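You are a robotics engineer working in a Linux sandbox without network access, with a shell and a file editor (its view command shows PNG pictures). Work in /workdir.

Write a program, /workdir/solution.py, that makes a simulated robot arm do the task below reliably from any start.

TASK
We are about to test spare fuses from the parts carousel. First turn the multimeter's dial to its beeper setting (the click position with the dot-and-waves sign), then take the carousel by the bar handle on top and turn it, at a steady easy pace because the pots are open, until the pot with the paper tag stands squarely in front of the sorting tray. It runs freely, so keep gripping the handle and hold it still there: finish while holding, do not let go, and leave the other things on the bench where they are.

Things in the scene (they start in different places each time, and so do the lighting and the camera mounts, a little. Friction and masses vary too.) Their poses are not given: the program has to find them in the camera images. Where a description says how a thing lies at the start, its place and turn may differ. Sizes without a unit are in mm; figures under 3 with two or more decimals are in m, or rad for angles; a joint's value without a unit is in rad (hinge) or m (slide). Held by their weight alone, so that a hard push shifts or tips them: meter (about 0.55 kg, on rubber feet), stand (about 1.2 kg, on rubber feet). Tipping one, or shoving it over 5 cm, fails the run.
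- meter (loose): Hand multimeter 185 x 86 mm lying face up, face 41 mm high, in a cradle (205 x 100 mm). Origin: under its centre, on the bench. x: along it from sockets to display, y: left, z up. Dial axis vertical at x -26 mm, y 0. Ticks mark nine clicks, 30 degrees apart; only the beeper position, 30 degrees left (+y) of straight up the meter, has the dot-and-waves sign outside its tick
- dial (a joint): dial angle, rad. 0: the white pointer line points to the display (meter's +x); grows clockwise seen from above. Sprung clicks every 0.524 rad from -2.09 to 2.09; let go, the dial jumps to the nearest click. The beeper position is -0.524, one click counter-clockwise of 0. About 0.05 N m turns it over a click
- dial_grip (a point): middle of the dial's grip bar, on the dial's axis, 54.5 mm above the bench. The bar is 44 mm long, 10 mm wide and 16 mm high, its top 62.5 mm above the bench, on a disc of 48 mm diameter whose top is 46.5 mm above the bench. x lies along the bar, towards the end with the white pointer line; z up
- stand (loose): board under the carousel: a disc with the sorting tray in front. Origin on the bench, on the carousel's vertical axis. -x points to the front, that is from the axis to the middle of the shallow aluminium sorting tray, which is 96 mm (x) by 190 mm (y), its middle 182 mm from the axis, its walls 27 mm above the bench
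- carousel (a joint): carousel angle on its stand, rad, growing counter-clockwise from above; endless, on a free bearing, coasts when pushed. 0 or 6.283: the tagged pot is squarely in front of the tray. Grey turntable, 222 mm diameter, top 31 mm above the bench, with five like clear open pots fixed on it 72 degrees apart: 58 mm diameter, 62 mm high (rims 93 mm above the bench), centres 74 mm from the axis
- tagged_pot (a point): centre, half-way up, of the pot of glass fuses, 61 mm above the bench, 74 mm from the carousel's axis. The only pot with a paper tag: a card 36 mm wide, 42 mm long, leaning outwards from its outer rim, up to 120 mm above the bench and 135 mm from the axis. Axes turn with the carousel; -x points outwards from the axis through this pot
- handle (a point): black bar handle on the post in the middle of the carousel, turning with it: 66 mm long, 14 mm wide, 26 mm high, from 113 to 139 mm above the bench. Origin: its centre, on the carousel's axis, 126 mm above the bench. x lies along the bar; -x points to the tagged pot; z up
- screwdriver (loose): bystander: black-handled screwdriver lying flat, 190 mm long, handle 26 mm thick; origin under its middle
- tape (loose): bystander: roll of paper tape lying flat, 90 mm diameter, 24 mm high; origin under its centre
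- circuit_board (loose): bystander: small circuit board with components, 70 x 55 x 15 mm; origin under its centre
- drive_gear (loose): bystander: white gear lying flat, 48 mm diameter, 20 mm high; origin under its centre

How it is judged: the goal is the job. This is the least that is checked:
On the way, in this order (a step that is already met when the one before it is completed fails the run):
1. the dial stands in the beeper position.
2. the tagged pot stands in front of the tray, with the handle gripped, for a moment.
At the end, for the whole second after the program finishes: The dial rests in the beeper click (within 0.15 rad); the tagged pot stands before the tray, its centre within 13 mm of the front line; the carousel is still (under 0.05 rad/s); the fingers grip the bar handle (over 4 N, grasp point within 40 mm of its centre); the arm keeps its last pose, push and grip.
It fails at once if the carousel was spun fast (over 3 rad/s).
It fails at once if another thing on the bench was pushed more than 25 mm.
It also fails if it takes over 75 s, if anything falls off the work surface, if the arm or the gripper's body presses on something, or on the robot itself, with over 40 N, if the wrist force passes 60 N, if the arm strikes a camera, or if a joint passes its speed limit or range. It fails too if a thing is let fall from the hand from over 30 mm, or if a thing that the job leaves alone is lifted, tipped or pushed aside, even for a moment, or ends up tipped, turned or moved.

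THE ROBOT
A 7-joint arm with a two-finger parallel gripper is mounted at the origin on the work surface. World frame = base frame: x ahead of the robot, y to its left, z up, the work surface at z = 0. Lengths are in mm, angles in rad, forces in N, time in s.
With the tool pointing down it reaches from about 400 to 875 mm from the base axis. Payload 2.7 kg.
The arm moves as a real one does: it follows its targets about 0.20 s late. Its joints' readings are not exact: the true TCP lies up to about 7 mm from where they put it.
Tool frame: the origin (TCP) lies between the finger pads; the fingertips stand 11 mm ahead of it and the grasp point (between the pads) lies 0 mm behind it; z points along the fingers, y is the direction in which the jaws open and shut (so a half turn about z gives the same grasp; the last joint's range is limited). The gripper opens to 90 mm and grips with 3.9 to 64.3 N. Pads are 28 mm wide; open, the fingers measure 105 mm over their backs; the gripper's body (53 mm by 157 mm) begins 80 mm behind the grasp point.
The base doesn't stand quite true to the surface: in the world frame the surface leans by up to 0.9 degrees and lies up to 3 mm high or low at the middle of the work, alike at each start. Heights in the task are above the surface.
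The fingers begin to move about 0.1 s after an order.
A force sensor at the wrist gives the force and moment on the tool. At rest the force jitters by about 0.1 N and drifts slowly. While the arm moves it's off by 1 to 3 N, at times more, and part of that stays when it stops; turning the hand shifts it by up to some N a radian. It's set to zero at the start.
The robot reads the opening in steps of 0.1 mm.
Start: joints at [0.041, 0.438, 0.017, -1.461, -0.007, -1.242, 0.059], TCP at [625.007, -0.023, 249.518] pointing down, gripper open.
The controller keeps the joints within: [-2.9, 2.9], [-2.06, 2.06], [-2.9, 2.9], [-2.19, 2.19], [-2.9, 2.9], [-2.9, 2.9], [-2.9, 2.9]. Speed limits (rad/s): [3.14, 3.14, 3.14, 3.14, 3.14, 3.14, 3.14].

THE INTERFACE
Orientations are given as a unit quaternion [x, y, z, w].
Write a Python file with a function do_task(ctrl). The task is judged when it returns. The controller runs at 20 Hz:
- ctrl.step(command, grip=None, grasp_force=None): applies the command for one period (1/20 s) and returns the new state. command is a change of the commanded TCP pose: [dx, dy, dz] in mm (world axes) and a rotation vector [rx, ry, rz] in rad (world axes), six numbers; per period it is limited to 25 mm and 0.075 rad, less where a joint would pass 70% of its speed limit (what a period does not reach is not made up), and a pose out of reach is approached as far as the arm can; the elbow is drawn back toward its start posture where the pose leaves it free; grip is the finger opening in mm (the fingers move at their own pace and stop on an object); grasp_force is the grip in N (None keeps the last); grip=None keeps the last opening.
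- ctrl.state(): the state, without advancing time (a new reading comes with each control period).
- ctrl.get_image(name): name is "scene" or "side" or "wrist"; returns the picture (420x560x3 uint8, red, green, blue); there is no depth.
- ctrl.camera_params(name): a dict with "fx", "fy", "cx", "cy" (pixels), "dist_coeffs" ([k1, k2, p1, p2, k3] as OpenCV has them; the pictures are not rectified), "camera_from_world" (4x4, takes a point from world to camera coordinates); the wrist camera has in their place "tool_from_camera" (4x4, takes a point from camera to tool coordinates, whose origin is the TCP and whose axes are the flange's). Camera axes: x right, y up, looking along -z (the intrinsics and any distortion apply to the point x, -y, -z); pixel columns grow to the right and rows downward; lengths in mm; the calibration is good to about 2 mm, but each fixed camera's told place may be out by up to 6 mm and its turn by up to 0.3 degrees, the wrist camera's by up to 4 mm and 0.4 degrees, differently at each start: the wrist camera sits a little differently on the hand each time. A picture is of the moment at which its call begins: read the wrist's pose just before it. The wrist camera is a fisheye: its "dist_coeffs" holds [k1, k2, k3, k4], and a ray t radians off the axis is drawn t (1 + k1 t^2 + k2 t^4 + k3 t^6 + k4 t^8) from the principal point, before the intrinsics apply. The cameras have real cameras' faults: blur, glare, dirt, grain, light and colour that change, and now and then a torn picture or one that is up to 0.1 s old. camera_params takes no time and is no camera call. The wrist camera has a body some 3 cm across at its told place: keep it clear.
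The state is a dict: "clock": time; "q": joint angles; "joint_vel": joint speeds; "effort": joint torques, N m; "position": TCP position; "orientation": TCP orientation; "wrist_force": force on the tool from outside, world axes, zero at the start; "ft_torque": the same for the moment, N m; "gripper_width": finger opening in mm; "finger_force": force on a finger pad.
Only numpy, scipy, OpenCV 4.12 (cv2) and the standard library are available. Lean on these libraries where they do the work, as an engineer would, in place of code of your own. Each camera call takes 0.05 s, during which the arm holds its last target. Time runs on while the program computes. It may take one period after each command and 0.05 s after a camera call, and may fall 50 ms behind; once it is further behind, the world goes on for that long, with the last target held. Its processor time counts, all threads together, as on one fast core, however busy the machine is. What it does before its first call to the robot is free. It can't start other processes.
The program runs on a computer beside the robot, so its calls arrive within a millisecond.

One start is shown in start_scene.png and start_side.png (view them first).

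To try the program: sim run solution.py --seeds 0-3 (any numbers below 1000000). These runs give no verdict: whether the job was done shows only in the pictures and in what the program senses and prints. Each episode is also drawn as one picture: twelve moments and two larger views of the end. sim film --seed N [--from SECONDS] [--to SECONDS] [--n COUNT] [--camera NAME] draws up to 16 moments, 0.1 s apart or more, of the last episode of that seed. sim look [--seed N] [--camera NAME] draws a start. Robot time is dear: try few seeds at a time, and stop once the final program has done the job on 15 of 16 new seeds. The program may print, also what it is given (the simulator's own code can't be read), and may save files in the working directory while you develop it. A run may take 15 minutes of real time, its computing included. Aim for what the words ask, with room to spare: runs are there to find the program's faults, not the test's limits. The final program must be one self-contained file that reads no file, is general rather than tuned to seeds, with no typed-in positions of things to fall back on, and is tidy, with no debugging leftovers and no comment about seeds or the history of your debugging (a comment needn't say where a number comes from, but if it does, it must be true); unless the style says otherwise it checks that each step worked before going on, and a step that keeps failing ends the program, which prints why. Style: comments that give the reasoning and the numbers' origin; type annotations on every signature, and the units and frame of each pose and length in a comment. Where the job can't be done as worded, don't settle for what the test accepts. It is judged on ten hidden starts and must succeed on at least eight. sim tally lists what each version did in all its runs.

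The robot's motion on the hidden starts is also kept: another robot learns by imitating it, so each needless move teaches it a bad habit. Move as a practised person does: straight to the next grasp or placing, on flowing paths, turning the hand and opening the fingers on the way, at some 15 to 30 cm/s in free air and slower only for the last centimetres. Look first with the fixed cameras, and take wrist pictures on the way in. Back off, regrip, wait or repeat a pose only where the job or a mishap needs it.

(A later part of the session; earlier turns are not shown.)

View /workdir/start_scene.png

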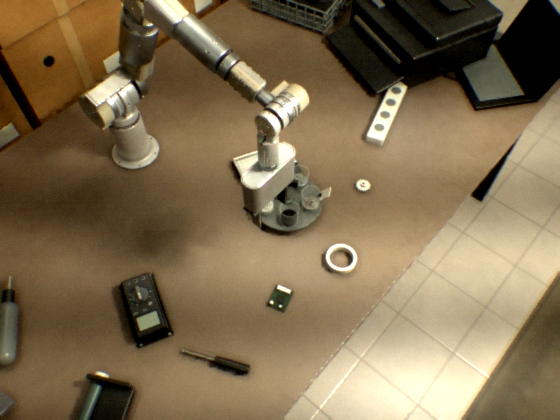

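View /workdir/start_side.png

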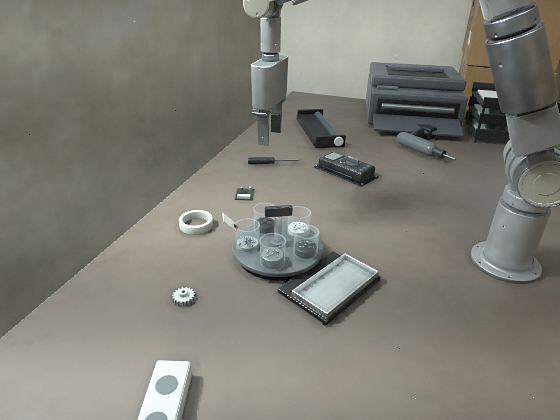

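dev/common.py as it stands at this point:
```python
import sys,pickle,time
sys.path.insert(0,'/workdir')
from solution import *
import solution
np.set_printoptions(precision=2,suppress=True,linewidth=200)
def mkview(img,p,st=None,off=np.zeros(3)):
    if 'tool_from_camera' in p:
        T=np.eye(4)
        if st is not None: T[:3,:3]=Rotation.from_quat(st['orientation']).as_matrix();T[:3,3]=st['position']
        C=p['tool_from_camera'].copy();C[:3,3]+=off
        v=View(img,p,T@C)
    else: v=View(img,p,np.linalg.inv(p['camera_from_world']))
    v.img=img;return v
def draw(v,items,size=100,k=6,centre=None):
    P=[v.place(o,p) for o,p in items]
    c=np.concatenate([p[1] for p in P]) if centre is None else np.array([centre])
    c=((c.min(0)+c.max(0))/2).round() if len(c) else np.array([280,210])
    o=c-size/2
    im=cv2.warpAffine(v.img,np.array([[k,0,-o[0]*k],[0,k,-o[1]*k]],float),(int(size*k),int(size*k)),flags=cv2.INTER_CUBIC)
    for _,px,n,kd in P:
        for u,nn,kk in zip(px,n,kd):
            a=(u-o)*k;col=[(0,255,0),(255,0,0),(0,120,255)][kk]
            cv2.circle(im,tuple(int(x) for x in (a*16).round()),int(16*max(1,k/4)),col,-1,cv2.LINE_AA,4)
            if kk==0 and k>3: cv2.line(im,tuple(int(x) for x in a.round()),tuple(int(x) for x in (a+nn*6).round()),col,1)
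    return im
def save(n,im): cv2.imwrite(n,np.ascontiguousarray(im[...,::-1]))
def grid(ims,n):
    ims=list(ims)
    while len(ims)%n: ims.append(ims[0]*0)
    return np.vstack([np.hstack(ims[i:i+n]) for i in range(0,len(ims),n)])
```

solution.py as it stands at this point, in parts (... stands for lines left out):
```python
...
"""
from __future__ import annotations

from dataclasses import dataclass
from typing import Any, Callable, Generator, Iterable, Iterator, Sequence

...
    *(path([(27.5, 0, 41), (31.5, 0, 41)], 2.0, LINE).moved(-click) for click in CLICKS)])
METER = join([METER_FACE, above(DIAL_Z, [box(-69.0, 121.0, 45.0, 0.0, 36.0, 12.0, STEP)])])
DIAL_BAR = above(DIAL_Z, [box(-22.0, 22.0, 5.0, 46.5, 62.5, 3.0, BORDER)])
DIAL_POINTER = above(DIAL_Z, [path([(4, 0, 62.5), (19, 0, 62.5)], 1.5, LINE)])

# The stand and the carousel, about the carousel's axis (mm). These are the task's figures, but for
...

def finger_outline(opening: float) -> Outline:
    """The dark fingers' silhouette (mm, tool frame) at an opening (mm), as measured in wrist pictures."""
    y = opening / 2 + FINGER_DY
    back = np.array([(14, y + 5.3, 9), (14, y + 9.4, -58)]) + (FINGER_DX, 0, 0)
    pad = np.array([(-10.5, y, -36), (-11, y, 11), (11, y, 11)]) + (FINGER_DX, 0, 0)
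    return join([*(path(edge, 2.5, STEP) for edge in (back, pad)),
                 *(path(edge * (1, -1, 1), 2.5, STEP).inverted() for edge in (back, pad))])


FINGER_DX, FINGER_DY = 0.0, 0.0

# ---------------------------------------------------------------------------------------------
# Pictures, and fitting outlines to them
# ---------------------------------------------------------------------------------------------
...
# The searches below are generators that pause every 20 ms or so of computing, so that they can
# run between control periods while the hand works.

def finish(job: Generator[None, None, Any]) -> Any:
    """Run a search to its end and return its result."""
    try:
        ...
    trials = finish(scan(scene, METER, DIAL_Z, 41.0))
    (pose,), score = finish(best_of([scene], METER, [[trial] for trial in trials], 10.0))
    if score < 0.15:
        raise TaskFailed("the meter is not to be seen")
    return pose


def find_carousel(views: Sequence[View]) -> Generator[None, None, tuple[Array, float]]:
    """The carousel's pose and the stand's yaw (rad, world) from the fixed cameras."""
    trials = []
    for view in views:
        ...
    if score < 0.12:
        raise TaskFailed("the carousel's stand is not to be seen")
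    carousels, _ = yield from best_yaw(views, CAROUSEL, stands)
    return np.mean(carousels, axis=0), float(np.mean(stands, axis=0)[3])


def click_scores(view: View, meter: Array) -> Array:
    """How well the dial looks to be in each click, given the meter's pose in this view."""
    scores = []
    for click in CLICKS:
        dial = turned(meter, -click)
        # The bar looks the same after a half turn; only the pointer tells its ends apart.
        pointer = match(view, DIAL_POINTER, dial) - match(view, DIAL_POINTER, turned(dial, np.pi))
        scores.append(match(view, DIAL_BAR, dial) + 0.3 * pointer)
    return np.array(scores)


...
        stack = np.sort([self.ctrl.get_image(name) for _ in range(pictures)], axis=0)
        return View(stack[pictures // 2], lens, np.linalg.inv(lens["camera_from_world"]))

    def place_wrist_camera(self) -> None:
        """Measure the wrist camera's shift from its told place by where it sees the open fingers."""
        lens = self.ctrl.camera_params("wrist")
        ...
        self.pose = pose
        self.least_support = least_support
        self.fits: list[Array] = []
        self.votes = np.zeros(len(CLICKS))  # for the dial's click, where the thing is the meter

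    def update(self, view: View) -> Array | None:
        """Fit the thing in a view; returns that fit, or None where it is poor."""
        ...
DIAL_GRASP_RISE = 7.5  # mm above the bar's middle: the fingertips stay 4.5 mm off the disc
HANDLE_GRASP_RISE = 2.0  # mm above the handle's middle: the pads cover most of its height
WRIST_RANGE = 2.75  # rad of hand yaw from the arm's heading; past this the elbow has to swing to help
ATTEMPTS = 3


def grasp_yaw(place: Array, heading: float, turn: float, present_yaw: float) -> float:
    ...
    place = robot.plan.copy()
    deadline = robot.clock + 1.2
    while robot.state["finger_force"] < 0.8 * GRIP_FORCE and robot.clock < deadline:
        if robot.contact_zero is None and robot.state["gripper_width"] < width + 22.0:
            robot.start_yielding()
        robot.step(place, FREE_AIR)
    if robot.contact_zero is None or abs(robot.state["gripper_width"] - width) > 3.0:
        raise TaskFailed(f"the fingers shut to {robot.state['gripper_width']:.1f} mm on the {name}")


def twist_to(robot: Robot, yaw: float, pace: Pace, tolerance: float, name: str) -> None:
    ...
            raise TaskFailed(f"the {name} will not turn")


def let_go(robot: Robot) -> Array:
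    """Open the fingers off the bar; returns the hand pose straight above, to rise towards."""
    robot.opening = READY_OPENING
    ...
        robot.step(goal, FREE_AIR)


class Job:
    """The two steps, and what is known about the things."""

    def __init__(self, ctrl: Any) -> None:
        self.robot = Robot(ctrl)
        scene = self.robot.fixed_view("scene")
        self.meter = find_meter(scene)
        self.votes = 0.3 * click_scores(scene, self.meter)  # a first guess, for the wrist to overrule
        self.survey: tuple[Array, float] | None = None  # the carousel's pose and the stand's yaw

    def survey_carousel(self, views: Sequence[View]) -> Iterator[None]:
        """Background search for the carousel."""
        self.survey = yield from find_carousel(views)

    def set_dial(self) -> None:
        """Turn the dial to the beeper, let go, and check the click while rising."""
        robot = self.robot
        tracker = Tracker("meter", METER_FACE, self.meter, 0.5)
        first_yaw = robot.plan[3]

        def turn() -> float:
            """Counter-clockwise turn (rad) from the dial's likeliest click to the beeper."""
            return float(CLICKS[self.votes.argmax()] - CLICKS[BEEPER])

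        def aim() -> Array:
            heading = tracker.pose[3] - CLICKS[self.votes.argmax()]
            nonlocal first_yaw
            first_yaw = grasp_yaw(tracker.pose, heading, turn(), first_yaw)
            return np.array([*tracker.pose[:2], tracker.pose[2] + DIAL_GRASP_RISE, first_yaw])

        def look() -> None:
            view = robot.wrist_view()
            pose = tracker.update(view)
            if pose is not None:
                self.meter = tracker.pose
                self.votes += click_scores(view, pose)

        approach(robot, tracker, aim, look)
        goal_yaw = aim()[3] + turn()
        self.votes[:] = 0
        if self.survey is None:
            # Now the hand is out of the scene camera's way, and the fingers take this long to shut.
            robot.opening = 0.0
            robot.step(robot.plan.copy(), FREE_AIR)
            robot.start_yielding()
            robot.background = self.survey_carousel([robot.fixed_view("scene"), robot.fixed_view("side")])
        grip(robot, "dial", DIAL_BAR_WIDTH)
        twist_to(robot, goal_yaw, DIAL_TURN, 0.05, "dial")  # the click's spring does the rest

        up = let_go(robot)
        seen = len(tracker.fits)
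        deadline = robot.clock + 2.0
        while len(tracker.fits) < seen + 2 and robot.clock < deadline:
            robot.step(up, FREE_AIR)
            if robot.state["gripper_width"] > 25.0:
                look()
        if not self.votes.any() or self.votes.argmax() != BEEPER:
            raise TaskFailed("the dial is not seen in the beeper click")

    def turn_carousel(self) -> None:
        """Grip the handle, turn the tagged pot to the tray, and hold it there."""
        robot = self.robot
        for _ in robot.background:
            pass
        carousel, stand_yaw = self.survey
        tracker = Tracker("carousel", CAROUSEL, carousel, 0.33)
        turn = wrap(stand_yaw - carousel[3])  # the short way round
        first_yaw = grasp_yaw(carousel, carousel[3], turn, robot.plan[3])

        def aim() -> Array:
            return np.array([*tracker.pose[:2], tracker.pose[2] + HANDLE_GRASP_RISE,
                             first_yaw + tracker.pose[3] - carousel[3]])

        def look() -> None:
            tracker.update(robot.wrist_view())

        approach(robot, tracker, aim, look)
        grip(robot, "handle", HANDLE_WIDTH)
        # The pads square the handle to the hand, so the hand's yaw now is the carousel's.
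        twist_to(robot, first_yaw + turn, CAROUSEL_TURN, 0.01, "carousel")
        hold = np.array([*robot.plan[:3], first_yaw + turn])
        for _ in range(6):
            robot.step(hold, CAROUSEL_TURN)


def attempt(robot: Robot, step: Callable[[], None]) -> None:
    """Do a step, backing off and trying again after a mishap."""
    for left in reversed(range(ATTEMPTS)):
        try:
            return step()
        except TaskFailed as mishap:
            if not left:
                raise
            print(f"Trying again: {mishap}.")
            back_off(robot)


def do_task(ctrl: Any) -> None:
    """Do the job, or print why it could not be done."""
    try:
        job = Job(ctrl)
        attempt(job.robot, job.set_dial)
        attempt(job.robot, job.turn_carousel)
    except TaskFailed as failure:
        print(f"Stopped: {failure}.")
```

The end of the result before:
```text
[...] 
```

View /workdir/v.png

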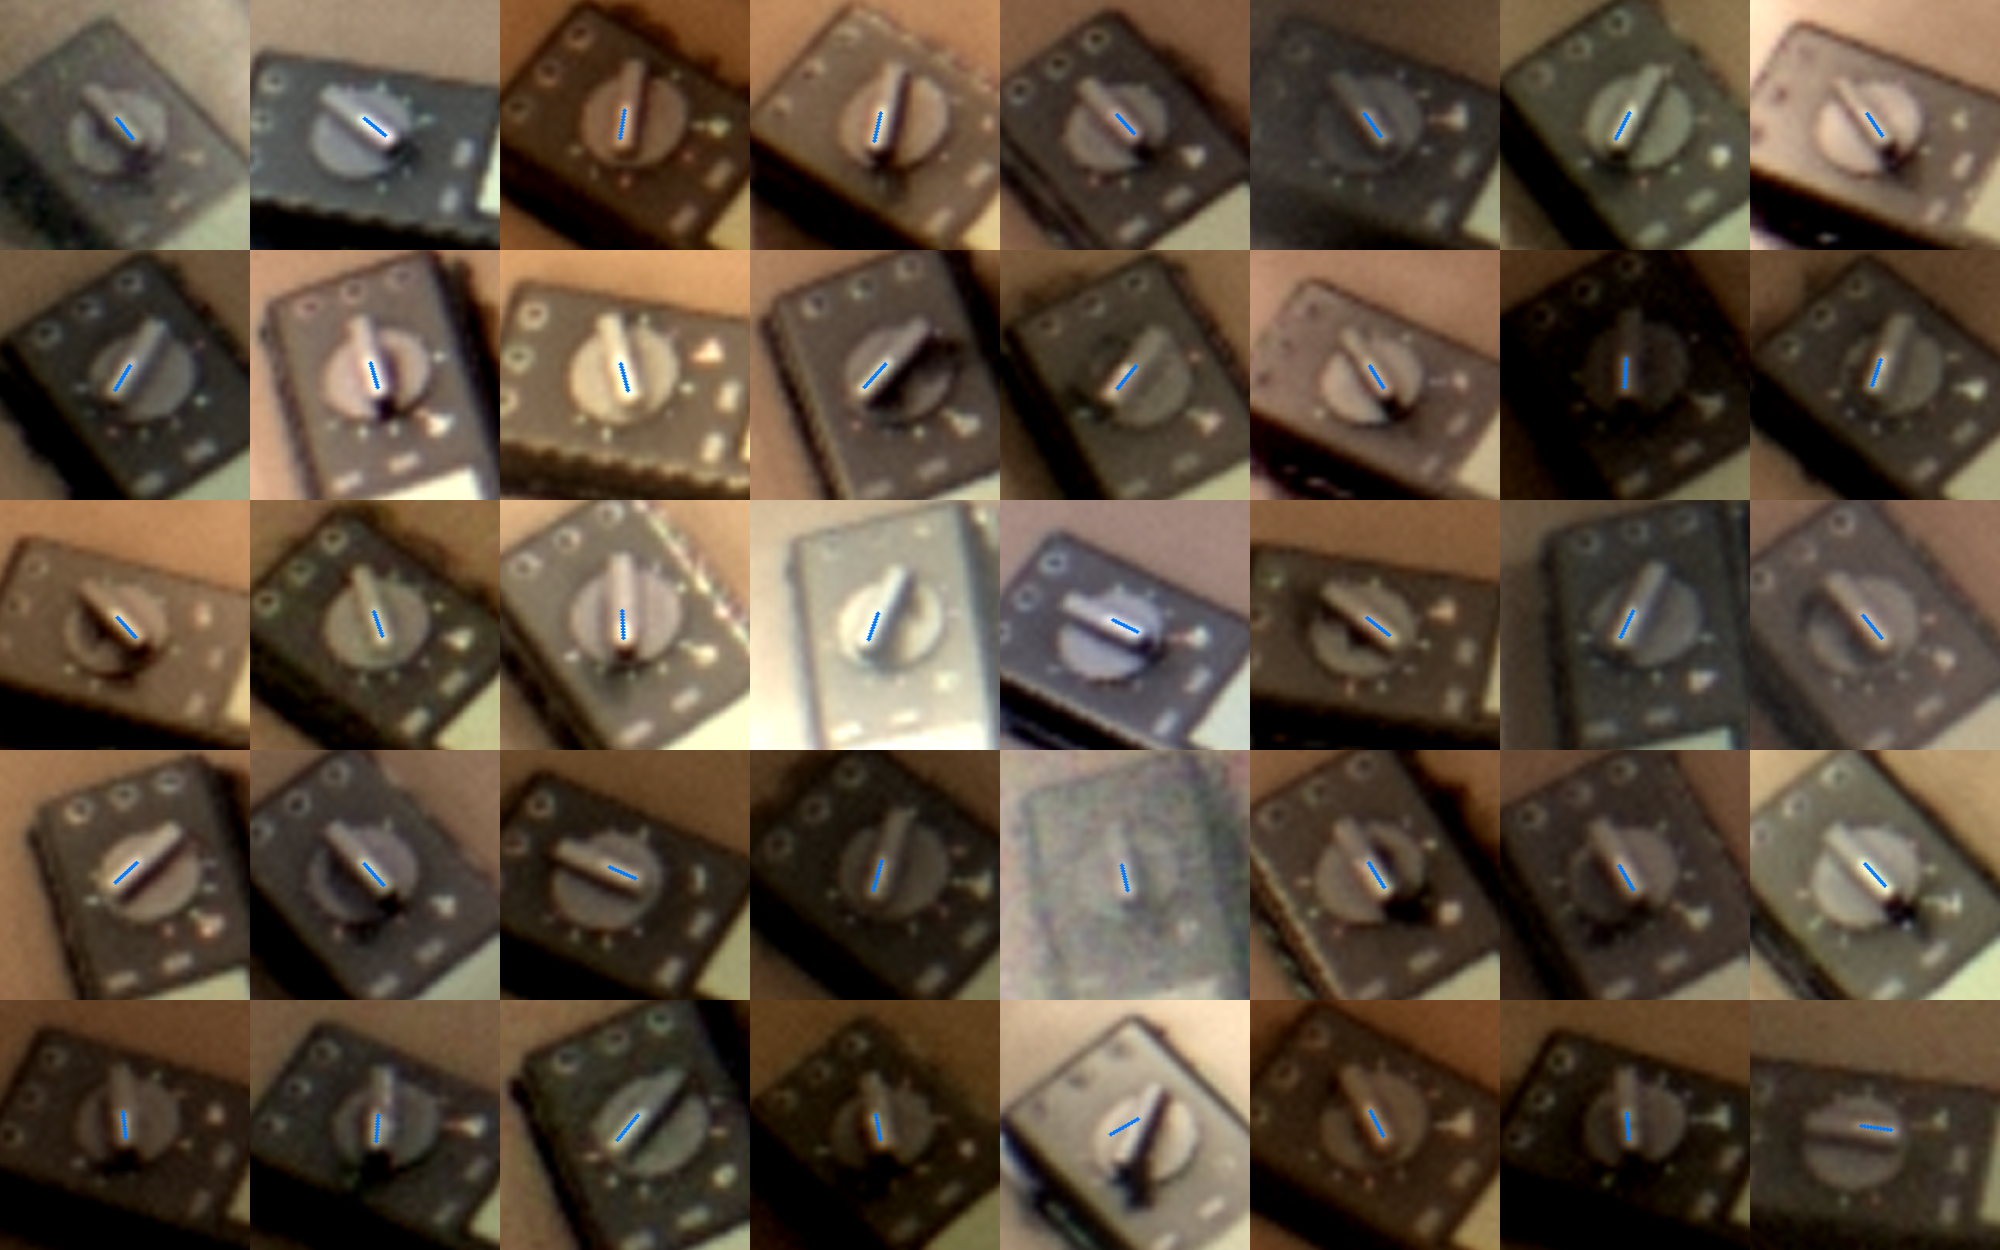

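```bash
cd /workdir; python3 - <<'E'
s=open('solution.py').read()
def rep(a,b):
    global s
    assert s.count(a)==1,a
    s=s.replace(a,b)
rep('''    y = opening / 2 + FINGER_DY
    back = np.array([(14, y + 5.3, 9), (14, y + 9.4, -58)]) + (FINGER_DX, 0, 0)
    pad = np.array([(-10.5, y, -36), (-11, y, 11), (11, y, 11)]) + (FINGER_DX, 0, 0)
''','''    y = opening / 2
    back = np.array([(13.5, y + 6.5, 9), (13.5, y + 10.6, -58)])
    pad = np.array([(-11, y + 1.2, -36), (-11.5, y + 1.2, 11), (10.5, y + 1.2, 11)])
''')
rep('''FINGER_DX, FINGER_DY = 0.0, 0.0

''','')
rep('''DIAL_POINTER = ''','''DIAL_RIDGE = above(DIAL_Z, [path([(-19, 0, 62.5), (19, 0, 62.5)], 1.5, LINE)])
DIAL_POINTER = ''')
rep('''        dial = turned(meter, -click)
        # The bar looks the same after a half turn; only the pointer tells its ends apart.
        pointer = match(view, DIAL_POINTER, dial) - match(view, DIAL_POINTER, turned(dial, np.pi))
        scores.append(match(view, DIAL_BAR, dial) + 0.3 * pointer)
''','''        # From afar the bar is a bright ridge, from near it has sides.
        dial, ridge = slide(view, DIAL_RIDGE, turned(meter, -click), 2.5)
        sides = match(view, DIAL_BAR, turned(meter, -click))
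        # Both look the same after a half turn; only the white pointer tells the ends apart.
        head, tail = (view.place(DIAL_POINTER, end)[1] for end in (dial, turned(dial, np.pi)))
        in_view = len(head) and len(tail)
        whiter = view.sample(head[None]).mean() - view.sample(tail[None]).mean() if in_view else 0.0
        scores.append(ridge + 0.7 * sides + 0.4 * saturate(whiter))
''')
rep('''        raise TaskFailed("the meter is not to be seen")
    return pose
''','''        raise TaskFailed("the meter is not to be seen")
    return fit(scene, METER_FACE, pose, 5.0, FIXED_DOUBT)[0]  # without the body, which shadows blur
''')
rep('''def find_carousel(views: Sequence[View]) -> Generator[None, None, tuple[Array, float]]:
    """The carousel's pose and the stand's yaw (rad, world) from the fixed cameras."""''','''def find_carousel(views: Sequence[View]) -> Generator[None, None, tuple[list[Array], list[Array]]]:
    """The stand's and the carousel's pose in each fixed camera's view."""''')
rep('''    return np.mean(carousels, axis=0), float(np.mean(stands, axis=0)[3])
''','''    return stands, carousels


def turn_to_tray(stands: Sequence[Array], carousels: Sequence[Array]) -> float:
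    """The short turn (rad, counter-clockwise) that brings the tagged pot before the tray."""
    return wrap(np.mean(stands, axis=0)[3] - np.mean(carousels, axis=0)[3])
''')
rep('''        self.votes = np.zeros(len(CLICKS))  # for the dial's click, where the thing is the meter
''','')
rep('''        if robot.contact_zero is None and robot.state["gripper_width"] < width + 22.0:
            robot.start_yielding()''','''        if robot.contact_zero is None and robot.state["gripper_width"] < width + 22.0:
            robot.start_yielding()  # the hand is at rest by now, and the pads not yet touching''')
a=s.index('class Job:');b=s.index('def attempt(')
s=s[:a]+'''class Job:
    """The two steps, and what is known about the things."""

    def __init__(self, ctrl: Any) -> None:
        self.robot = Robot(ctrl)
        self.side = self.robot.fixed_view("side")
        scene = self.robot.fixed_view("scene")
        self.meter = find_meter(scene)
        self.votes = click_scores(scene, self.meter)  # per click, summed over pictures
        self.survey: tuple[list[Array], list[Array]] | None = None  # from find_carousel

    def survey_carousel(self, views: Sequence[View]) -> Iterator[None]:
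        """The background search for the carousel; if it fails, the carousel's step looks again."""
        with suppress(TaskFailed):
            self.survey = yield from find_carousel(views)

    def set_dial(self) -> None:
        """Turn the dial to the beeper, let go, and check the click while rising."""
        robot = self.robot
        tracker = Tracker("meter", METER_FACE, self.meter, 0.5)

        def turn() -> float:
            """The turn (rad, counter-clockwise) from the dial's likeliest click to the beeper."""
            return float(CLICKS[self.votes.argmax()] - CLICKS[BEEPER])

        def aim() -> Array:
            """The hand pose for the grasp, by what is known so far."""
            heading = tracker.pose[3] - CLICKS[self.votes.argmax()]
            # Where there is a choice, keep the camera on the display's side of the dial.
            yaw = grasp_yaw(tracker.pose, heading, turn(), tracker.pose[3] - turn() / 2)
            return np.array([*tracker.pose[:2], tracker.pose[2] + DIAL_GRASP_RISE, yaw])

        def look() -> None:
            """Take a wrist picture of the meter and its dial."""
            view = robot.wrist_view()
            pose = tracker.update(view)
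            if pose is not None:
                self.meter = tracker.pose
                self.votes += click_scores(view, pose)

        approach(robot, tracker, aim, look)
        goal_yaw = aim()[3] + turn()
        self.votes[:] = 0
        if self.survey is None:
            # The hand no longer hides the carousel from the scene camera, and the
            # pictures take less time than the fingers need to shut.
            robot.opening = 0.0
            robot.step(robot.plan.copy(), FREE_AIR)
            robot.background = self.survey_carousel([robot.fixed_view("scene"), self.side])
        grip(robot, "dial", DIAL_BAR_WIDTH)
        twist_to(robot, goal_yaw, DIAL_TURN, 0.05, "dial")  # the click's spring does the rest

        up = let_go(robot)
        enough = len(tracker.fits) + 2
        deadline = robot.clock + 2.0
        while len(tracker.fits) < enough and robot.clock < deadline:
            robot.step(up, FREE_AIR)
            if robot.state["gripper_width"] > 25.0:
                look()
        if self.votes.argmax() != BEEPER:
            raise TaskFailed("the dial is not seen in the beeper click")

    def turn_carousel(self) -> None:
        """Grip the handle, turn the tagged pot to the tray, and hold it there."""
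        robot = self.robot
        finish(robot.background)
        stands, carousels = self.survey or finish(find_carousel(robot.fixed_views(3)))
        self.survey = None  # a second attempt must look afresh, for the carousel may have turned
        carousel = np.mean(carousels, axis=0)
        turn = turn_to_tray(stands, carousels)
        first_yaw = grasp_yaw(carousel, carousel[3], turn, robot.plan[3])
        tracker = Tracker("carousel", CAROUSEL, carousel, 0.33)

        def aim() -> Array:
            """The hand pose for the grasp, by what is known so far."""
            return np.array([*tracker.pose[:2], tracker.pose[2] + HANDLE_GRASP_RISE,
                             first_yaw + tracker.pose[3] - carousel[3]])

        def look() -> None:
            """Take a wrist picture of the carousel."""
            tracker.update(robot.wrist_view())

        approach(robot, tracker, aim, look)
        grip(robot, "handle", HANDLE_WIDTH)
        # The pads square the handle to the hand, so the hand only has to end in line with the stand.
        goal_yaw = first_yaw + turn
        for _ in range(ATTEMPTS):
            twist_to(robot, goal_yaw, CAROUSEL_TURN, 0.01, "carousel")
            settle(robot, goal_yaw)
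            error = self.tag_error(stands)
            if abs(error) < SQUARE:
                check_grip(robot, "handle", HANDLE_WIDTH)
                print(f"Done: the dial is at the beeper and the tagged pot {np.degrees(abs(error)):.1f} "
                      "degrees off square, held by the handle.")
                return
            if abs(error) > 0.5:  # the wrist may not have the range: grip afresh
                break
            goal_yaw += error
        raise TaskFailed("the tagged pot is not seen before the tray")

    def tag_error(self, stands: Sequence[Array]) -> float:
        """The turn (rad) still needed, seen afresh; a bad verdict is checked with better pictures."""
        for pictures in (1, 3):
            views = self.robot.fixed_views(pictures)
            now, _ = finish(best_of(views, STAND, [stands], 5.0))
            carousels, _ = finish(best_yaw(views, CAROUSEL, now))
            error = turn_to_tray(now, carousels)
            if abs(error) < SQUARE:
                break
        return error


'''+s[b:]
rep("from dataclasses import","from contextlib import suppress\nfrom dataclasses import")
rep("def finish(job: Generator[None, None, Any]) -> Any:","def finish(job: Iterator[None]) -> Any:")
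rep("ATTEMPTS = 3\n","SQUARE = 0.06  # rad: puts the pot's centre within 4.5 mm of the front line\nATTEMPTS = 3\n")
rep('''    if robot.contact_zero is None or abs(robot.state["gripper_width"] - width) > 3.0:
        raise TaskFailed(f"the fingers shut to {robot.state['gripper_width']:.1f} mm on the {name}")
''','''    check_grip(robot, name, width)


def check_grip(robot: Robot, name: str, width: float) -> None:
    """Raise unless the fingers are pressing on a bar of this width (mm)."""
    robot.read()
    opening, force = robot.state["gripper_width"], robot.state["finger_force"]
    if abs(opening - width) > 3.0 or force < 0.5 * GRIP_FORCE:
        raise TaskFailed(f"no grip on the {name}: the fingers are at {opening:.1f} mm and {force:.1f} N")
''')
rep('''def let_go(''','''def settle(robot: Robot, yaw: float) -> None:
    """Hold on at yaw (rad, world) until the hand, and with it the gripped thing, is still."""
    goal = np.array([*robot.plan[:3], yaw])
    deadline = robot.clock + 2.0
    still = 0
    while still < 3 and robot.clock < deadline:
        robot.step(goal, CAROUSEL_TURN)
        still = still + 1 if abs(robot.velocity[3]) < 0.015 else 0


def let_go(''')
rep('''    def place_wrist_camera(''','''    def fixed_views(self, pictures: int) -> list[View]:
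        """The scene and side cameras' views, each the median of so many pictures."""
        return [self.fixed_view(name, pictures) for name in ("scene", "side")]

    def place_wrist_camera(''')
open('solution.py','w').write(s)
E
cat > dev/wrap_tail.py <<'E'


# ---- development recorder ----
import pickle as _pk, os as _os, time as _tm
_inner=do_task
class _Rec:
    def __init__(s,c): s.c=c;s.log=[];s.shots=[];s.ev=[];s.robot=None
    def state(s): return s.c.state()
    def camera_params(s,n): return s.c.camera_params(n)
    def get_image(s,n):
        st=s.c.state();im=s.c.get_image(n);s.shots.append((n,st,im));return im
    def step(s,cmd,**k):
        st=s.c.step(cmd,**k);r=s.robot
        s.log.append(dict(st=st,plan=r.plan.copy(),trim=r.trim.copy(),pose=r.pose.copy(),load=None if r.contact_zero is None else r.load(),tf=r.turning_force.copy(),grip=k['grip']));return st
def do_task(ctrl):
    global fit,click_scores,turn_to_tray
    rec=_Rec(ctrl);G=globals()
    i0=Robot.__init__
    def init(self,c): rec.robot=self;i0(self,c)
    Robot.__init__=init
    f0,c0,t0=fit,click_scores,turn_to_tray
    def f(view,o,pose,reach,doubt):
        r=f0(view,o,pose,reach,doubt)
        if 'tool_from_camera' in view.lens: rec.ev.append(('M' if o is METER_FACE else 'C' if o is CAROUSEL else 'S' if o is STAND else 'F',len(rec.shots)-1,r[0],r[1],rec.robot.velocity.copy()))
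        return r
    def c(view,m):
        r=c0(view,m);rec.ev.append(('K',len(rec.shots)-1,m,r));return r
    def t(a,b):
        r=t0(a,b);rec.ev.append(('T',len(rec.shots)-1,a,b,r));return r
    fit,click_scores,turn_to_tray=f,c,t
    try: _inner(rec)
    finally:
        fit,click_scores,turn_to_tray=f0,c0,t0;Robot.__init__=i0
        cams={n:ctrl.camera_params(n) for n in('scene','side','wrist')}
        name='data/run_%d_%d.pkl'%(_tm.time(),_os.getpid())
        _pk.dump(dict(cams=cams,log=rec.log,shots=rec.shots,ev=rec.ev,shift=np.median(rec.robot.camera_shifts,axis=0)),open(name,'wb'));print(name)
E
cat > dev/go.sh <<'E'
cd /workdir; cat solution.py dev/wrap_tail.py > dev/recorded.py
sim run dev/recorded.py --seeds $1 | tee dev/last.txt
python3 - <<'P'
import re,os
t=open('dev/last.txt').read()
for m in re.finditer(r'seed (\d+): .*?(data/run_\S+pkl)',t,re.S): os.rename(m[2],f'data/s{m[1]}.pkl')
P
E
cat > dev/show.py <<'E'
from common import *
for sd in sys.argv[2:]:
    d=pickle.load(open(f'data/s{sd}.pkl','rb'));print('=====',sd,'shift',d['shift'])
    for e in d['ev']:
        st=d['shots'][e[1]][1]
        if e[0] in'MCFS': print(e[0],'%.2f'%st['clock'],st['position'].round(),e[4].round(1),'|',e[2][:3].round(1),np.degrees(e[2][3:]).round(1),'%.2f'%e[3])
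        if e[0]=='K': print('    K',np.degrees(CLICKS[e[3].argmax()]).round(),e[3])
        if e[0]=='T': print('T',[(p[:3].round(),np.degrees(wrap(p[3])).round(1)) for p in e[2]+e[3]],np.degrees(e[4]))
    if sys.argv[1]=='l':
      for l in d['log'][::2]:
        s=l['st'];print('%.2f'%s['clock'],l['plan'],(l['pose']-l['plan']).round(2),'trim',l['trim'].round(2),'%.0f %.0f'%(s['gripper_width'],s['finger_force']),None if l['load'] is None else l['load'].round(1),'%.2f'%s['ft_torque'][2],'q7 %.2f'%s['q'][6])
E
bash dev/go.sh 1; python3 dev/show.py l 1
```

```text
seed 1: ran (13.13 s, 0.28 s of it while the program computed)
  peaks (forces smoothed over 0.04 s; joint_speed as a share of its limit): {'wrist_N': 26.38, 'joint_speed': 0.33}
  printed:
    Done: the dial is at the beeper and the tagged pot 0.3 degrees off square, held by the handle.
    data/run_1799219235_10538.pkl
seed 1 drawn, picture: /workdir/pics/film_5_1.png
1 run
===== 1 shift [ 2.95  2.18 -0.49]
    K -30.0 [ 0.82 -0.34  0.32  2.18  0.17 -0.95  0.43  0.06 -0.89]
F 0.51 [625.   0. 249.] [-0.   0.  -0.1 -0. ] | [-2.8 -2.2  0.7] [-0.  0.  0.] 0.63
F 0.71 [622.  -4. 241.] [ -47.1  -61.4 -103.4   -0.5] | [-2.9 -2.2  0.6] [-0.  0.  0.] 0.69
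F 0.91 [600. -31. 215.] [-118.5 -159.4 -110.6   -0.9] | [-3.  -2.   0.7] [-0.  0. -0.] 0.73
F 1.11 [569. -72. 199.] [-150.1 -202.9  -52.4   -0.9] | [-3.4 -2.   0.4] [-0.  0.  0.] 0.68
F 1.31 [ 536. -116.  194.] [-154.8 -212.3   -6.7   -0.5] | [-2.9 -2.2  0. ] [-0.  0.  0.] 0.73
F 1.51 [ 503. -160.  195.] [-155.5 -208.7    2.3   -0.1] | [-3.7 -2.5 -0.1] [-0.  0. -0.] 0.75
M 1.96 [ 433. -254.  169.] [-123.7 -164.1 -128.    -0. ] | [ 409.2 -282.7   58.8] [-4.5 -0.  -0. ] 0.47
M 2.06 [ 422. -267.  154.] [ -99.8 -119.8 -148.5   -0. ] | [ 408.6 -284.8   59.2] [-4.5 -0.  -0. ] 0.48
M 2.16 [ 415. -276.  140.] [ -66.1  -91.3 -142.1   -0. ] | [ 408.  -287.5   60.2] [-4.2 -0.  -0. ] 0.60
    K 30.0 [-0.24  0.08  0.23  0.21  0.19  0.97  0.3  -0.07 -0.16]
M 2.26 [ 409. -283.  127.] [ -53.6  -65.6 -134.8   -0. ] | [ 408.  -286.9   59.9] [-4.1  0.  -0.1] 0.64
    K 30.0 [-0.28  0.17  0.2   0.19  0.14  1.05  0.28 -0.18 -0.14]
M 2.36 [ 406. -287.  115.] [ -18.5  -27.7 -108.8   -0. ] | [ 408.  -287.1   59.2] [-3.6  0.  -0.1] 0.95
    K 30.0 [ 0.12  0.1   0.34  0.1   0.14  1.09 -0.34 -0.21 -0.08]
M 2.46 [ 406. -288.  107.] [  7.5  -2.9 -66.7   0. ] | [ 407.9 -287.1   59. ] [-3.5  0.  -0.1] 0.97
    K 30.0 [ 0.13  0.15  0.34  0.19 -0.11  1.09 -0.34 -0.26 -0.11]
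M 2.56 [ 408. -288.  102.] [ 11.4   1.4 -56.3   0. ] | [ 407.9 -287.2   59. ] [-3.4  0.  -0.1] 0.98
    K 30.0 [ 0.12  0.16  0.26  0.14 -0.28  1.1  -0.4  -0.22 -0.16]
M 2.66 [ 408. -287.   94.] [  6.7   2.7 -86.8   0.1] | [ 408.1 -287.1   55.3] [-3.2  0.  -0.1] 0.96
    K 30.0 [ 0.11 -0.12  0.31  0.17 -0.15  1.16 -0.39 -0.04 -0.1 ]
M 2.76 [ 408. -287.   85.] [ -3.2   6.2 -99.9   0. ] | [ 407.8 -287.3   59.5] [-3.4  0.  -0.1] 0.97
    K 30.0 [ 0.1   0.14  0.16  0.17  0.17  1.02 -0.46 -0.32 -0.24]
M 5.11 [ 408. -286.   68.] [ 5.7 -3.  16.8  0.1] | [ 407.4 -286.4   60.9] [-3.6 -0.  -0.1] 0.95
    K -30.0 [ 0.21 -0.11  0.14  1.15  0.07 -0.48  0.28  0.11 -0.43]
M 5.21 [ 406. -285.   72.] [-23.7  17.3  44.2   0.1] | [ 406.8 -286.1   60. ] [-3.9 -0.  -0.2] 0.90
    K -30.0 [ 0.61 -0.22  0.18  1.03  0.1  -0.46  0.15 -0.05 -0.45]
T [(array([483., 181., 126.]), np.float64(-7.7)), (array([483., 186., 125.]), np.float64(-6.9)), (array([486., 178., 126.]), np.float64(-93.3)), (array([480., 183., 125.]), np.float64(-93.4))] 86.08277308032818
C 7.16 [478. 132. 195.] [ 34.7 207.4  -9.1   0. ] | [488.4 194.7 125.9] [266.4   0.1   0. ] 0.40
C 7.26 [479. 150. 192.] [  5.8 161.7 -39.9   0. ] | [485.5 184.3 128.4] [266.4   0.1  -0. ] 0.39
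C 7.36 [481. 163. 187.] [ 27.  135.9 -57.5  -0. ] | [486.4 188.1 125.6] [266.3   0.1  -0.1] 0.51
C 7.46 [484. 175. 180.] [ 32.5 118.6 -73.1   0. ] | [487.7 192.2 122.5] [266.2   0.1  -0.1] 0.50
C 7.56 [486. 184. 172.] [ 11.7  81.7 -85.5   0. ] | [486.2 189.6 122.2] [266.4   0.1  -0. ] 0.53
C 7.66 [487. 188. 165.] [ 19.1  24.5 -63.1  -0. ] | [485.1 182.8 128.3] [266.2   0.1  -0. ] 0.58
C 7.76 [490. 190. 160.] [ 32.   18.7 -56.1  -0.1] | [485.1 182.8 128.3] [266.3   0.   -0. ] 0.56
C 7.86 [491. 191. 151.] [  -1.8    5.6 -103.1   -0. ] | [485.  182.8 128.5] [266.2   0.   -0. ] 0.58
T [(array([479., 179., 126.]), np.float64(-7.5)), (array([477., 180., 124.]), np.float64(-7.7)), (array([482., 178., 126.]), np.float64(-8.4)), (array([475., 180., 123.]), np.float64(-6.3))] -0.285704526031117
0.51 [620.75  -5.   242.75  -0.03] [3.86 5.03 5.86 0.03] trim [-0.39 -0.51 -0.6  -0.  ] 90 0 None -0.00 q7 0.06
0.66 [605.31 -25.11 221.1   -0.17] [19.27 25.11 26.85  0.16] trim [-0.39 -0.51 -0.6  -0.  ] 90 0 None 0.01 q7 0.08
0.81 [581.14 -56.57 204.29  -0.36] [36.06 47.23 29.25  0.28] trim [-0.39 -0.51 -0.6  -0.  ] 90 0 None -0.00 q7 0.15
0.91 [564.69 -77.99 198.45  -0.45] [41.14 55.3  22.06  0.29] trim [-0.39 -0.51 -0.6  -0.  ] 90 0 None 0.00 q7 0.20
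1.06 [ 540.03 -110.11  195.38   -0.54] [43.73 58.3   9.63  0.22] trim [-0.39 -0.51 -0.6  -0.  ] 90 0 None -0.02 q7 0.28
1.21 [ 515.36 -142.23  195.02   -0.58] [44.84 58.9   1.97  0.13] trim [-0.39 -0.51 -0.63 -0.  ] 90 0 None -0.02 q7 0.33
1.31 [ 498.91 -163.64  195.     -0.59] [44.99 58.7  -0.18  0.07] trim [-0.39 -0.51 -0.55 -0.  ] 90 0 None -0.01 q7 0.33
1.46 [ 474.25 -195.76  195.     -0.59] [44.16 56.33 -0.44  0.02] trim [-0.39 -0.51 -0.38 -0.01] 90 0 None -0.03 q7 0.29
1.61 [ 449.58 -227.88  185.72   -0.59] [44.74 56.37  9.06  0.  ] trim [-0.39 -0.51 -0.35 -0.01] 90 0 None -0.01 q7 0.23
1.71 [ 434.67 -247.3   173.22   -0.59] [43.35 54.42 20.61 -0.  ] trim [-0.39 -0.51 -0.35 -0.01] 90 0 None -0.01 q7 0.18
1.81 [ 423.15 -262.3   157.86   -0.59] [39.23 47.88 30.85 -0.  ] trim [-0.39 -0.51 -0.35 -0.01] 82 0 None -0.02 q7 0.13
1.91 [ 414.87 -273.08  141.47   -0.59] [31.   36.86 38.86 -0.01] trim [-0.39 -0.51 -0.35 -0.01] 71 0 None -0.02 q7 0.07
2.06 [ 407.91 -282.14  117.15   -0.59] [19.32 21.23 44.32 -0.01] trim [-0.39 -0.51 -0.35 -0.01] 53 0 None -0.02 q7 0.01
2.26 [ 407.51 -286.76  101.21   -0.6 ] [ 4.4   6.75 32.14 -0.  ] trim [-0.8  -0.42 -0.35 -0.  ] 44 0 None -0.01 q7 -0.03
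2.46 [ 407.96 -287.12   93.19   -0.59] [-1.91 -0.54 17.47 -0.01] trim [-0.64  0.47 -0.35  0.  ] 44 0 None -0.01 q7 -0.05
2.66 [ 407.9  -287.11   72.92   -0.58] [ 0.06 -0.47 25.8  -0.01] trim [-0.5   0.74 -0.35  0.  ] 44 0 None -0.02 q7 -0.06
2.86 [ 407.88 -287.2    66.93   -0.58] [-0.12  0.73 13.22 -0.  ] trim [-0.52  0.61 -0.35  0.  ] 44 0 None -0.01 q7 -0.07
2.96 [ 407.88 -287.22   66.55   -0.58] [-0.42  0.98  6.77  0.  ] trim [-0.44  0.45 -0.94  0.  ] 44 0 None -0.02 q7 -0.07
3.06 [ 407.88 -287.22   66.49   -0.58] [-0.37  0.75  3.    0.  ] trim [-0.36  0.3  -1.38  0.  ] 44 0 None -0.02 q7 -0.08
3.31 [ 407.88 -287.22   66.49   -0.58] [ 0.28  0.57 -0.09  0.  ] trim [-0.39  0.13 -1.5   0.  ] 31 0 None -0.01 q7 -0.08
3.41 [ 407.88 -287.22   66.49   -0.58] [ 0.38  0.59 -0.35  0.  ] trim [-0.39  0.13 -1.5   0.  ] 19 0 [-0.2 -0.1  0. ] -0.02 q7 -0.08
3.51 [ 407.88 -287.22   66.49   -0.58] [ 0.41  0.66 -0.5   0.  ] trim [-0.39  0.13 -1.5   0.  ] 10 14 [-0.  -0.2  0.3] -0.03 q7 -0.07
3.61 [ 407.88 -287.22   66.49   -0.55] [ 0.37  0.55 -0.59 -0.04] trim [-0.39  0.13 -1.47  0.  ] 10 14 [-0.8  1.   4.8] -0.04 q7 -0.07
3.71 [ 407.88 -287.22   66.49   -0.47] [ 0.38  0.51 -0.7  -0.11] trim [-0.46  0.23 -1.02  0.  ] 10 14 [-3.3  3.9 14.7] -0.09 q7 -0.08
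3.81 [ 407.88 -287.22   66.49   -0.35] [ 0.52  0.36 -1.17 -0.2 ] trim [-0.58  0.48  0.2   0.  ] 10 14 [-2.8  5.5 24.6] -0.09 q7 -0.12
3.91 [ 407.88 -287.22   66.49   -0.23] [ 0.55  0.31 -1.29 -0.26] trim [-0.68  0.68  1.4   0.  ] 10 14 [-2.6  4.3 21.7] -0.06 q7 -0.19
4.01 [ 407.88 -287.22   66.49   -0.11] [ 0.5   0.31 -1.18 -0.28] trim [-0.68  0.69  1.94  0.  ] 10 14 [-0.3  0.7 11. ] -0.03 q7 -0.27
4.11 [ 407.88 -287.22   66.49    0.01] [ 0.46  0.28 -1.1  -0.29] trim [-0.66  0.69  2.08  0.  ] 10 14 [ 2.  -0.9  5. ] 0.01 q7 -0.37
4.21 [ 407.88 -287.22   66.49    0.13] [ 0.31  0.34 -1.05 -0.3 ] trim [-0.61  0.67  2.08  0.  ] 10 14 [ 2.2 -1.7  2.5] 0.01 q7 -0.47
4.31 [ 407.88 -287.22   66.49    0.25] [-0.02  0.62 -1.05 -0.3 ] trim [-0.58  0.63  2.08  0.  ] 10 14 [ 1.8 -2.2  1.8] -0.06 q7 -0.57
4.41 [ 407.88 -287.22   66.49    0.34] [-0.2   0.7  -1.04 -0.27] trim [-0.54  0.62  2.08  0.  ] 10 14 [ 2.2 -1.8  2.2] -0.03 q7 -0.68
4.51 [ 407.88 -287.22   66.49    0.4 ] [-0.25  0.69 -1.03 -0.22] trim [-0.54  0.6   2.08  0.  ] 10 14 [ 1.3 -1.8  1.6] 0.00 q7 -0.77
4.61 [ 407.88 -287.22   66.49    0.44] [-0.29  0.69 -1.03 -0.16] trim [-0.54  0.59  2.08  0.  ] 10 14 [ 1.5 -1.9  1.8] 0.02 q7 -0.85
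4.71 [ 407.88 -287.22   66.49    0.46] [-0.33  0.71 -1.03 -0.1 ] trim [-0.54  0.56  2.08  0.  ] 10 14 [ 1.5 -2.1  1.3] 0.04 q7 -0.90
4.81 [ 407.88 -287.22   66.49    0.46] [-0.33  0.71 -1.02 -0.06] trim [-0.54  0.51  2.08  0.  ] 10 14 [ 1.2 -2.1  1.4] 0.04 q7 -0.94
4.91 [ 407.88 -287.22   66.49    0.46] [-0.39  0.82 -0.99 -0.03] trim [-0.54  0.5   2.06  0.  ] 10 14 [ 1.  -1.  -0.9] 0.03 q7 -0.96
5.01 [ 407.88 -287.22   68.44    0.46] [-0.85  1.15 -2.51 -0.01] trim [-0.45  0.39  2.08  0.01] 17 0 None 0.01 q7 -0.98
5.11 [ 407.88 -287.22   78.19    0.46] [ -0.51   0.95 -11.09  -0.  ] trim [-0.33  0.19  2.08  0.01] 29 0 None 0.02 q7 -0.98
5.31 [ 408.89 -280.96  111.49    0.5 ] [ -3.65  -3.62 -36.72  -0.02] trim [ 0.3  -0.64  2.08  0.01] 44 0 None 0.01 q7 -0.99
5.41 [ 411.23 -266.36  128.49    0.58] [ -5.35 -19.19 -41.71  -0.1 ] trim [ 0.78 -0.64  2.08  0.01] 44 0 None 0.01 q7 -1.00
5.51 [ 414.92 -243.42  145.49    0.7 ] [ -8.   -39.93 -41.51  -0.2 ] trim [ 1.05 -0.64  2.08  0.01] 44 0 None 0.01 q7 -1.03
5.61 [ 419.2  -216.76  162.49    0.83] [-11.57 -57.76 -40.28  -0.27] trim [ 1.05 -0.64  2.08  0.01] 44 0 None 0.00 q7 -1.08
5.71 [ 423.49 -190.1   176.8     0.96] [-10.15 -66.21 -36.05  -0.31] trim [ 1.05 -0.64  2.08  0.01] 44 0 None 0.01 q7 -1.15
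5.81 [ 427.77 -163.45  186.42    1.09] [ -7.13 -69.62 -27.15  -0.32] trim [ 1.05 -0.64  2.08  0.01] 44 0 None 0.01 q7 -1.21
5.91 [ 432.05 -136.79  191.91    1.22] [ -6.54 -70.61 -17.34  -0.33] trim [ 1.05 -0.64  2.08  0.01] 44 0 None 0.02 q7 -1.28
6.01 [ 436.34 -110.13  194.24    1.33] [ -6.32 -70.74  -8.19  -0.31] trim [ 1.05 -0.64  2.08  0.01] 44 0 None 0.01 q7 -1.35
6.11 [440.62 -83.47 194.87   1.41] [ -6.15 -70.66  -1.23  -0.26] trim [ 1.05 -0.64  1.68  0.01] 44 0 None 0.02 q7 -1.41
6.21 [444.9  -56.81 194.98   1.47] [ -6.06 -70.53   2.84  -0.21] trim [ 1.05 -0.64  0.81  0.01] 44 0 None 0.02 q7 -1.45
6.31 [449.18 -30.16 195.     1.5 ] [ -5.99 -70.42   4.46  -0.15] trim [ 1.05 -0.64 -0.13  0.01] 44 0 None 0.02 q7 -1.47
6.41 [453.47  -3.5  195.     1.51] [ -5.99 -70.31   4.53  -0.09] trim [ 1.05 -0.64 -1.06  0.01] 44 0 None 0.01 q7 -1.47
6.51 [457.75  23.16 195.     1.51] [ -6.17 -70.24   4.25  -0.05] trim [ 1.05 -0.64 -1.92  0.01] 44 0 None -0.00 q7 -1.44
6.61 [462.03  49.82 195.     1.51] [ -7.37 -70.3    4.37  -0.03] trim [ 1.05 -0.64 -2.79  0.01] 44 0 None 0.00 q7 -1.39
6.71 [466.32  76.48 195.     1.51] [ -9.95 -70.58   3.23  -0.01] trim [ 1.05 -0.64 -3.52  0.01] 44 0 None 0.01 q7 -1.34
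6.81 [470.6  103.14 195.     1.51] [-10.25 -70.87   2.32  -0.  ] trim [ 1.05 -0.64 -4.01  0.01] 44 0 None 0.01 q7 -1.28
6.91 [474.67 128.49 195.     1.51] [ -9.24 -69.62   1.76   0.  ] trim [ 1.05 -0.64 -4.39  0.01] 44 0 None 0.01 q7 -1.23
7.01 [477.87 148.4  195.     1.51] [ -8.08 -63.09   1.27   0.  ] trim [ 1.05 -0.64 -4.67  0.01] 44 0 None 0.00 q7 -1.17
7.11 [480.22 163.   190.77   1.51] [ -6.26 -52.4    5.12   0.01] trim [ 0.93 -0.64 -4.87  0.01] 44 0 None 0.01 q7 -1.12
7.26 [484.59 180.99 181.5    1.51] [ -5.74 -39.23  12.59   0.01] trim [ 0.62 -0.64 -4.87  0.01] 44 0 None 0.00 q7 -1.07
7.46 [486.38 187.82 165.62   1.51] [ -4.04 -18.46  18.14   0.01] trim [ 0.92 -0.64 -4.87  0.01] 44 0 None 0.01 q7 -1.02
7.66 [486.42 189.26 152.31   1.51] [-0.15 -2.55 15.86  0.01] trim [ 1.    0.21 -4.87  0.  ] 44 0 None 0.01 q7 -0.99
7.86 [485.52 185.42 133.58   1.51] [ 5.43  4.85 22.49  0.01] trim [-0.3  -0.26 -4.87 -0.  ] 44 0 None 0.00 q7 -0.97
8.01 [485.12 183.07 130.68   1.5 ] [3.33 6.03 9.35 0.  ] trim [-1.22 -0.38 -4.87 -0.  ] 44 0 None 0.01 q7 -0.97
8.11 [485.09 182.86 130.38   1.5 ] [ 1.16  3.09  2.2  -0.  ] trim [-1.43 -0.44 -4.7  -0.  ] 44 0 None 0.00 q7 -0.97
8.21 [485.08 182.84 130.35   1.5 ] [ 0.28  0.31 -1.4  -0.  ] trim [-1.48 -0.42 -4.28 -0.  ] 44 0 None 0.00 q7 -0.98
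8.31 [485.08 182.84 130.35   1.5 ] [ 0.33 -1.22 -2.52  0.  ] trim [-1.53 -0.2  -3.76 -0.  ] 41 0 None 0.02 q7 -0.98
8.41 [485.08 182.84 130.35   1.5 ] [-0.6  -1.17 -3.01  0.  ] trim [-1.47  0.04 -3.18 -0.  ] 31 0 None 0.01 q7 -0.99
8.51 [485.08 182.84 130.35   1.5 ] [-1.85 -1.18 -3.42  0.  ] trim [-1.47  0.04 -3.18 -0.  ] 19 3 [-0.1  0.  -0.2] -0.04 q7 -0.99
8.61 [485.08 182.84 130.35   1.51] [-1.93 -1.34 -3.62 -0.  ] trim [-1.5   0.04 -3.18 -0.  ] 14 14 [-2.5  0.6  3.3] 0.00 q7 -0.99
8.71 [485.08 182.84 130.35   1.53] [-1.99 -1.31 -3.59 -0.03] trim [-1.45  0.04 -3.26 -0.  ] 14 14 [ 1.6 -1.3 -1.6] 0.01 q7 -1.00
8.81 [485.08 182.84 130.35   1.57] [-1.97 -1.29 -3.6  -0.06] trim [-1.45 -0.02 -3.27 -0.  ] 14 14 [-0.7 -2.7 -0.7] -0.00 q7 -1.01
8.91 [485.08 182.84 130.35   1.62] [-1.95 -1.29 -3.58 -0.1 ] trim [-1.45 -0.11 -3.45 -0.  ] 14 14 [-0.  -3.3 -3.7] -0.00 q7 -1.04
9.01 [485.08 182.84 130.35   1.7 ] [-1.91 -1.05 -3.58 -0.14] trim [-1.45 -0.19 -3.69 -0.  ] 14 14 [-0.5 -2.7 -4.1] -0.01 q7 -1.08
9.11 [485.08 182.84 130.35   1.78] [-1.85 -1.05 -3.59 -0.17] trim [-1.45 -0.28 -3.91 -0.  ] 14 14 [ 1.  -3.1 -4.3] 0.00 q7 -1.13
9.21 [485.08 182.84 130.35   1.86] [-1.79 -1.   -3.57 -0.19] trim [-1.44 -0.34 -4.16 -0.  ] 14 14 [ 1.7 -2.  -4.8] -0.01 q7 -1.20
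9.31 [485.08 182.84 130.35   1.94] [-1.7  -0.98 -3.57 -0.2 ] trim [-1.44 -0.34 -4.39 -0.  ] 14 14 [ 1.   0.1 -4.4] -0.00 q7 -1.27
9.41 [485.08 182.84 130.35   2.02] [-1.58 -0.93 -3.61 -0.2 ] trim [-1.47 -0.4  -4.46 -0.  ] 14 14 [-2.4 -3.5  0. ] -0.00 q7 -1.35
9.51 [485.08 182.84 130.35   2.1 ] [-1.37 -0.8  -3.62 -0.21] trim [-1.61 -0.5  -4.46 -0.  ] 14 14 [-4.2 -3.   1.3] -0.00 q7 -1.43
9.61 [485.08 182.84 130.35   2.18] [-0.89 -0.4  -3.61 -0.21] trim [-1.71 -0.58 -4.46 -0.  ] 14 14 [-2.9 -2.4 -0.3] -0.00 q7 -1.50
9.71 [485.08 182.84 130.35   2.26] [-0.44 -0.01 -3.59 -0.21] trim [-1.81 -0.64 -4.52 -0.  ] 14 14 [-2.8 -2.8 -2. ] -0.01 q7 -1.58
9.81 [485.08 182.84 130.35   2.34] [-0.2   0.17 -3.64 -0.21] trim [-1.9  -0.69 -4.52 -0.  ] 14 14 [-3.9 -2.6  4.4] -0.00 q7 -1.66
9.91 [485.08 182.84 130.35   2.42] [-0.1   0.24 -3.69 -0.21] trim [-2.15 -0.8  -4.15 -0.  ] 14 14 [-5.6 -3.1 11.1] -0.01 q7 -1.74
10.01 [485.08 182.84 130.35   2.5 ] [-0.01  0.31 -3.71 -0.21] trim [-2.45 -0.89 -3.58 -0.  ] 14 14 [-6.8 -3.  14.6] -0.00 q7 -1.82
10.11 [485.08 182.84 130.35   2.58] [ 0.07  0.37 -3.7  -0.21] trim [-2.72 -0.96 -2.92 -0.  ] 14 14 [-5.2 -2.6 13.4] -0.01 q7 -1.89
10.21 [485.08 182.84 130.35   2.66] [ 0.09  0.45 -3.68 -0.21] trim [-2.78 -0.99 -2.63 -0.  ] 14 14 [-1.9 -1.7  7.4] -0.03 q7 -1.97
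10.31 [485.08 182.84 130.35   2.74] [ 0.14  0.51 -3.66 -0.21] trim [-2.78 -0.99 -2.6  -0.  ] 14 14 [ 1.1 -1.1  3.3] -0.03 q7 -2.05
10.41 [485.08 182.84 130.35   2.81] [ 0.2   0.61 -3.63 -0.2 ] trim [-2.74 -0.99 -2.6  -0.  ] 14 14 [ 2.3 -0.6  1.1] -0.03 q7 -2.13
10.51 [485.08 182.84 130.35   2.87] [ 0.24  0.7  -3.64 -0.18] trim [-2.69 -0.99 -2.6  -0.  ] 14 14 [ 2.5 -0.2  0.6] -0.04 q7 -2.20
10.61 [485.08 182.84 130.35   2.92] [ 0.28  0.77 -3.63 -0.16] trim [-2.62 -0.99 -2.6  -0.  ] 14 14 [ 2.3 -0.5 -0.3] -0.04 q7 -2.27
10.71 [485.08 182.84 130.35   2.96] [ 0.3   0.86 -3.64 -0.13] trim [-2.55 -0.99 -2.6  -0.  ] 14 14 [ 2.2 -0.1  0.2] -0.04 q7 -2.33
10.81 [485.08 182.84 130.35   2.98] [ 0.33  0.92 -3.63 -0.1 ] trim [-2.48 -0.99 -2.61 -0.  ] 14 14 [ 2.6  1.5 -0.8] -0.05 q7 -2.38
10.91 [485.08 182.84 130.35   3.  ] [ 0.33  0.97 -3.64 -0.08] trim [-2.4  -0.93 -2.62 -0.  ] 14 14 [ 3.   2.7 -0.7] -0.05 q7 -2.42
11.01 [485.08 182.84 130.35   3.01] [ 0.15  1.13 -3.63 -0.05] trim [-2.26 -0.93 -2.64 -0.  ] 14 14 [ 3.2 -1.5  0.3] -0.04 q7 -2.45
11.11 [485.08 182.84 130.35   3.01] [-0.08  1.05 -3.63 -0.03] trim [-2.15 -0.92 -2.67  0.  ] 14 14 [ 3.2  2.1 -1. ] -0.04 q7 -2.47
11.21 [485.08 182.84 130.35   3.01] [-0.75  0.61 -3.62 -0.01] trim [-2.06 -0.9  -2.76  0.  ] 14 14 [ 2.5  1.3 -3.5] -0.05 q7 -2.49
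11.31 [485.08 182.84 130.35   3.01] [-1.6  -0.1  -3.61 -0.01] trim [-2.06 -0.9  -3.12  0.  ] 14 14 [ 1.4  1.2 -6.9] -0.05 q7 -2.50
11.41 [485.08 182.84 130.35   3.01] [-2.32 -0.79 -3.59 -0.  ] trim [-2.06 -0.9  -3.55  0.  ] 14 14 [ 1.3  1.  -7.6] -0.05 q7 -2.50
11.51 [485.08 182.84 130.35   3.01] [-3.   -1.36 -3.59  0.  ] trim [-2.05 -0.9  -3.92  0.  ] 14 14 [ 1.9  1.1 -6.1] -0.04 q7 -2.51
11.61 [485.08 182.84 130.35   3.01] [-3.7  -1.82 -3.6   0.  ] trim [-2.   -0.9  -4.19  0.  ] 14 14 [ 2.4  1.2 -4.4] -0.05 q7 -2.51
```

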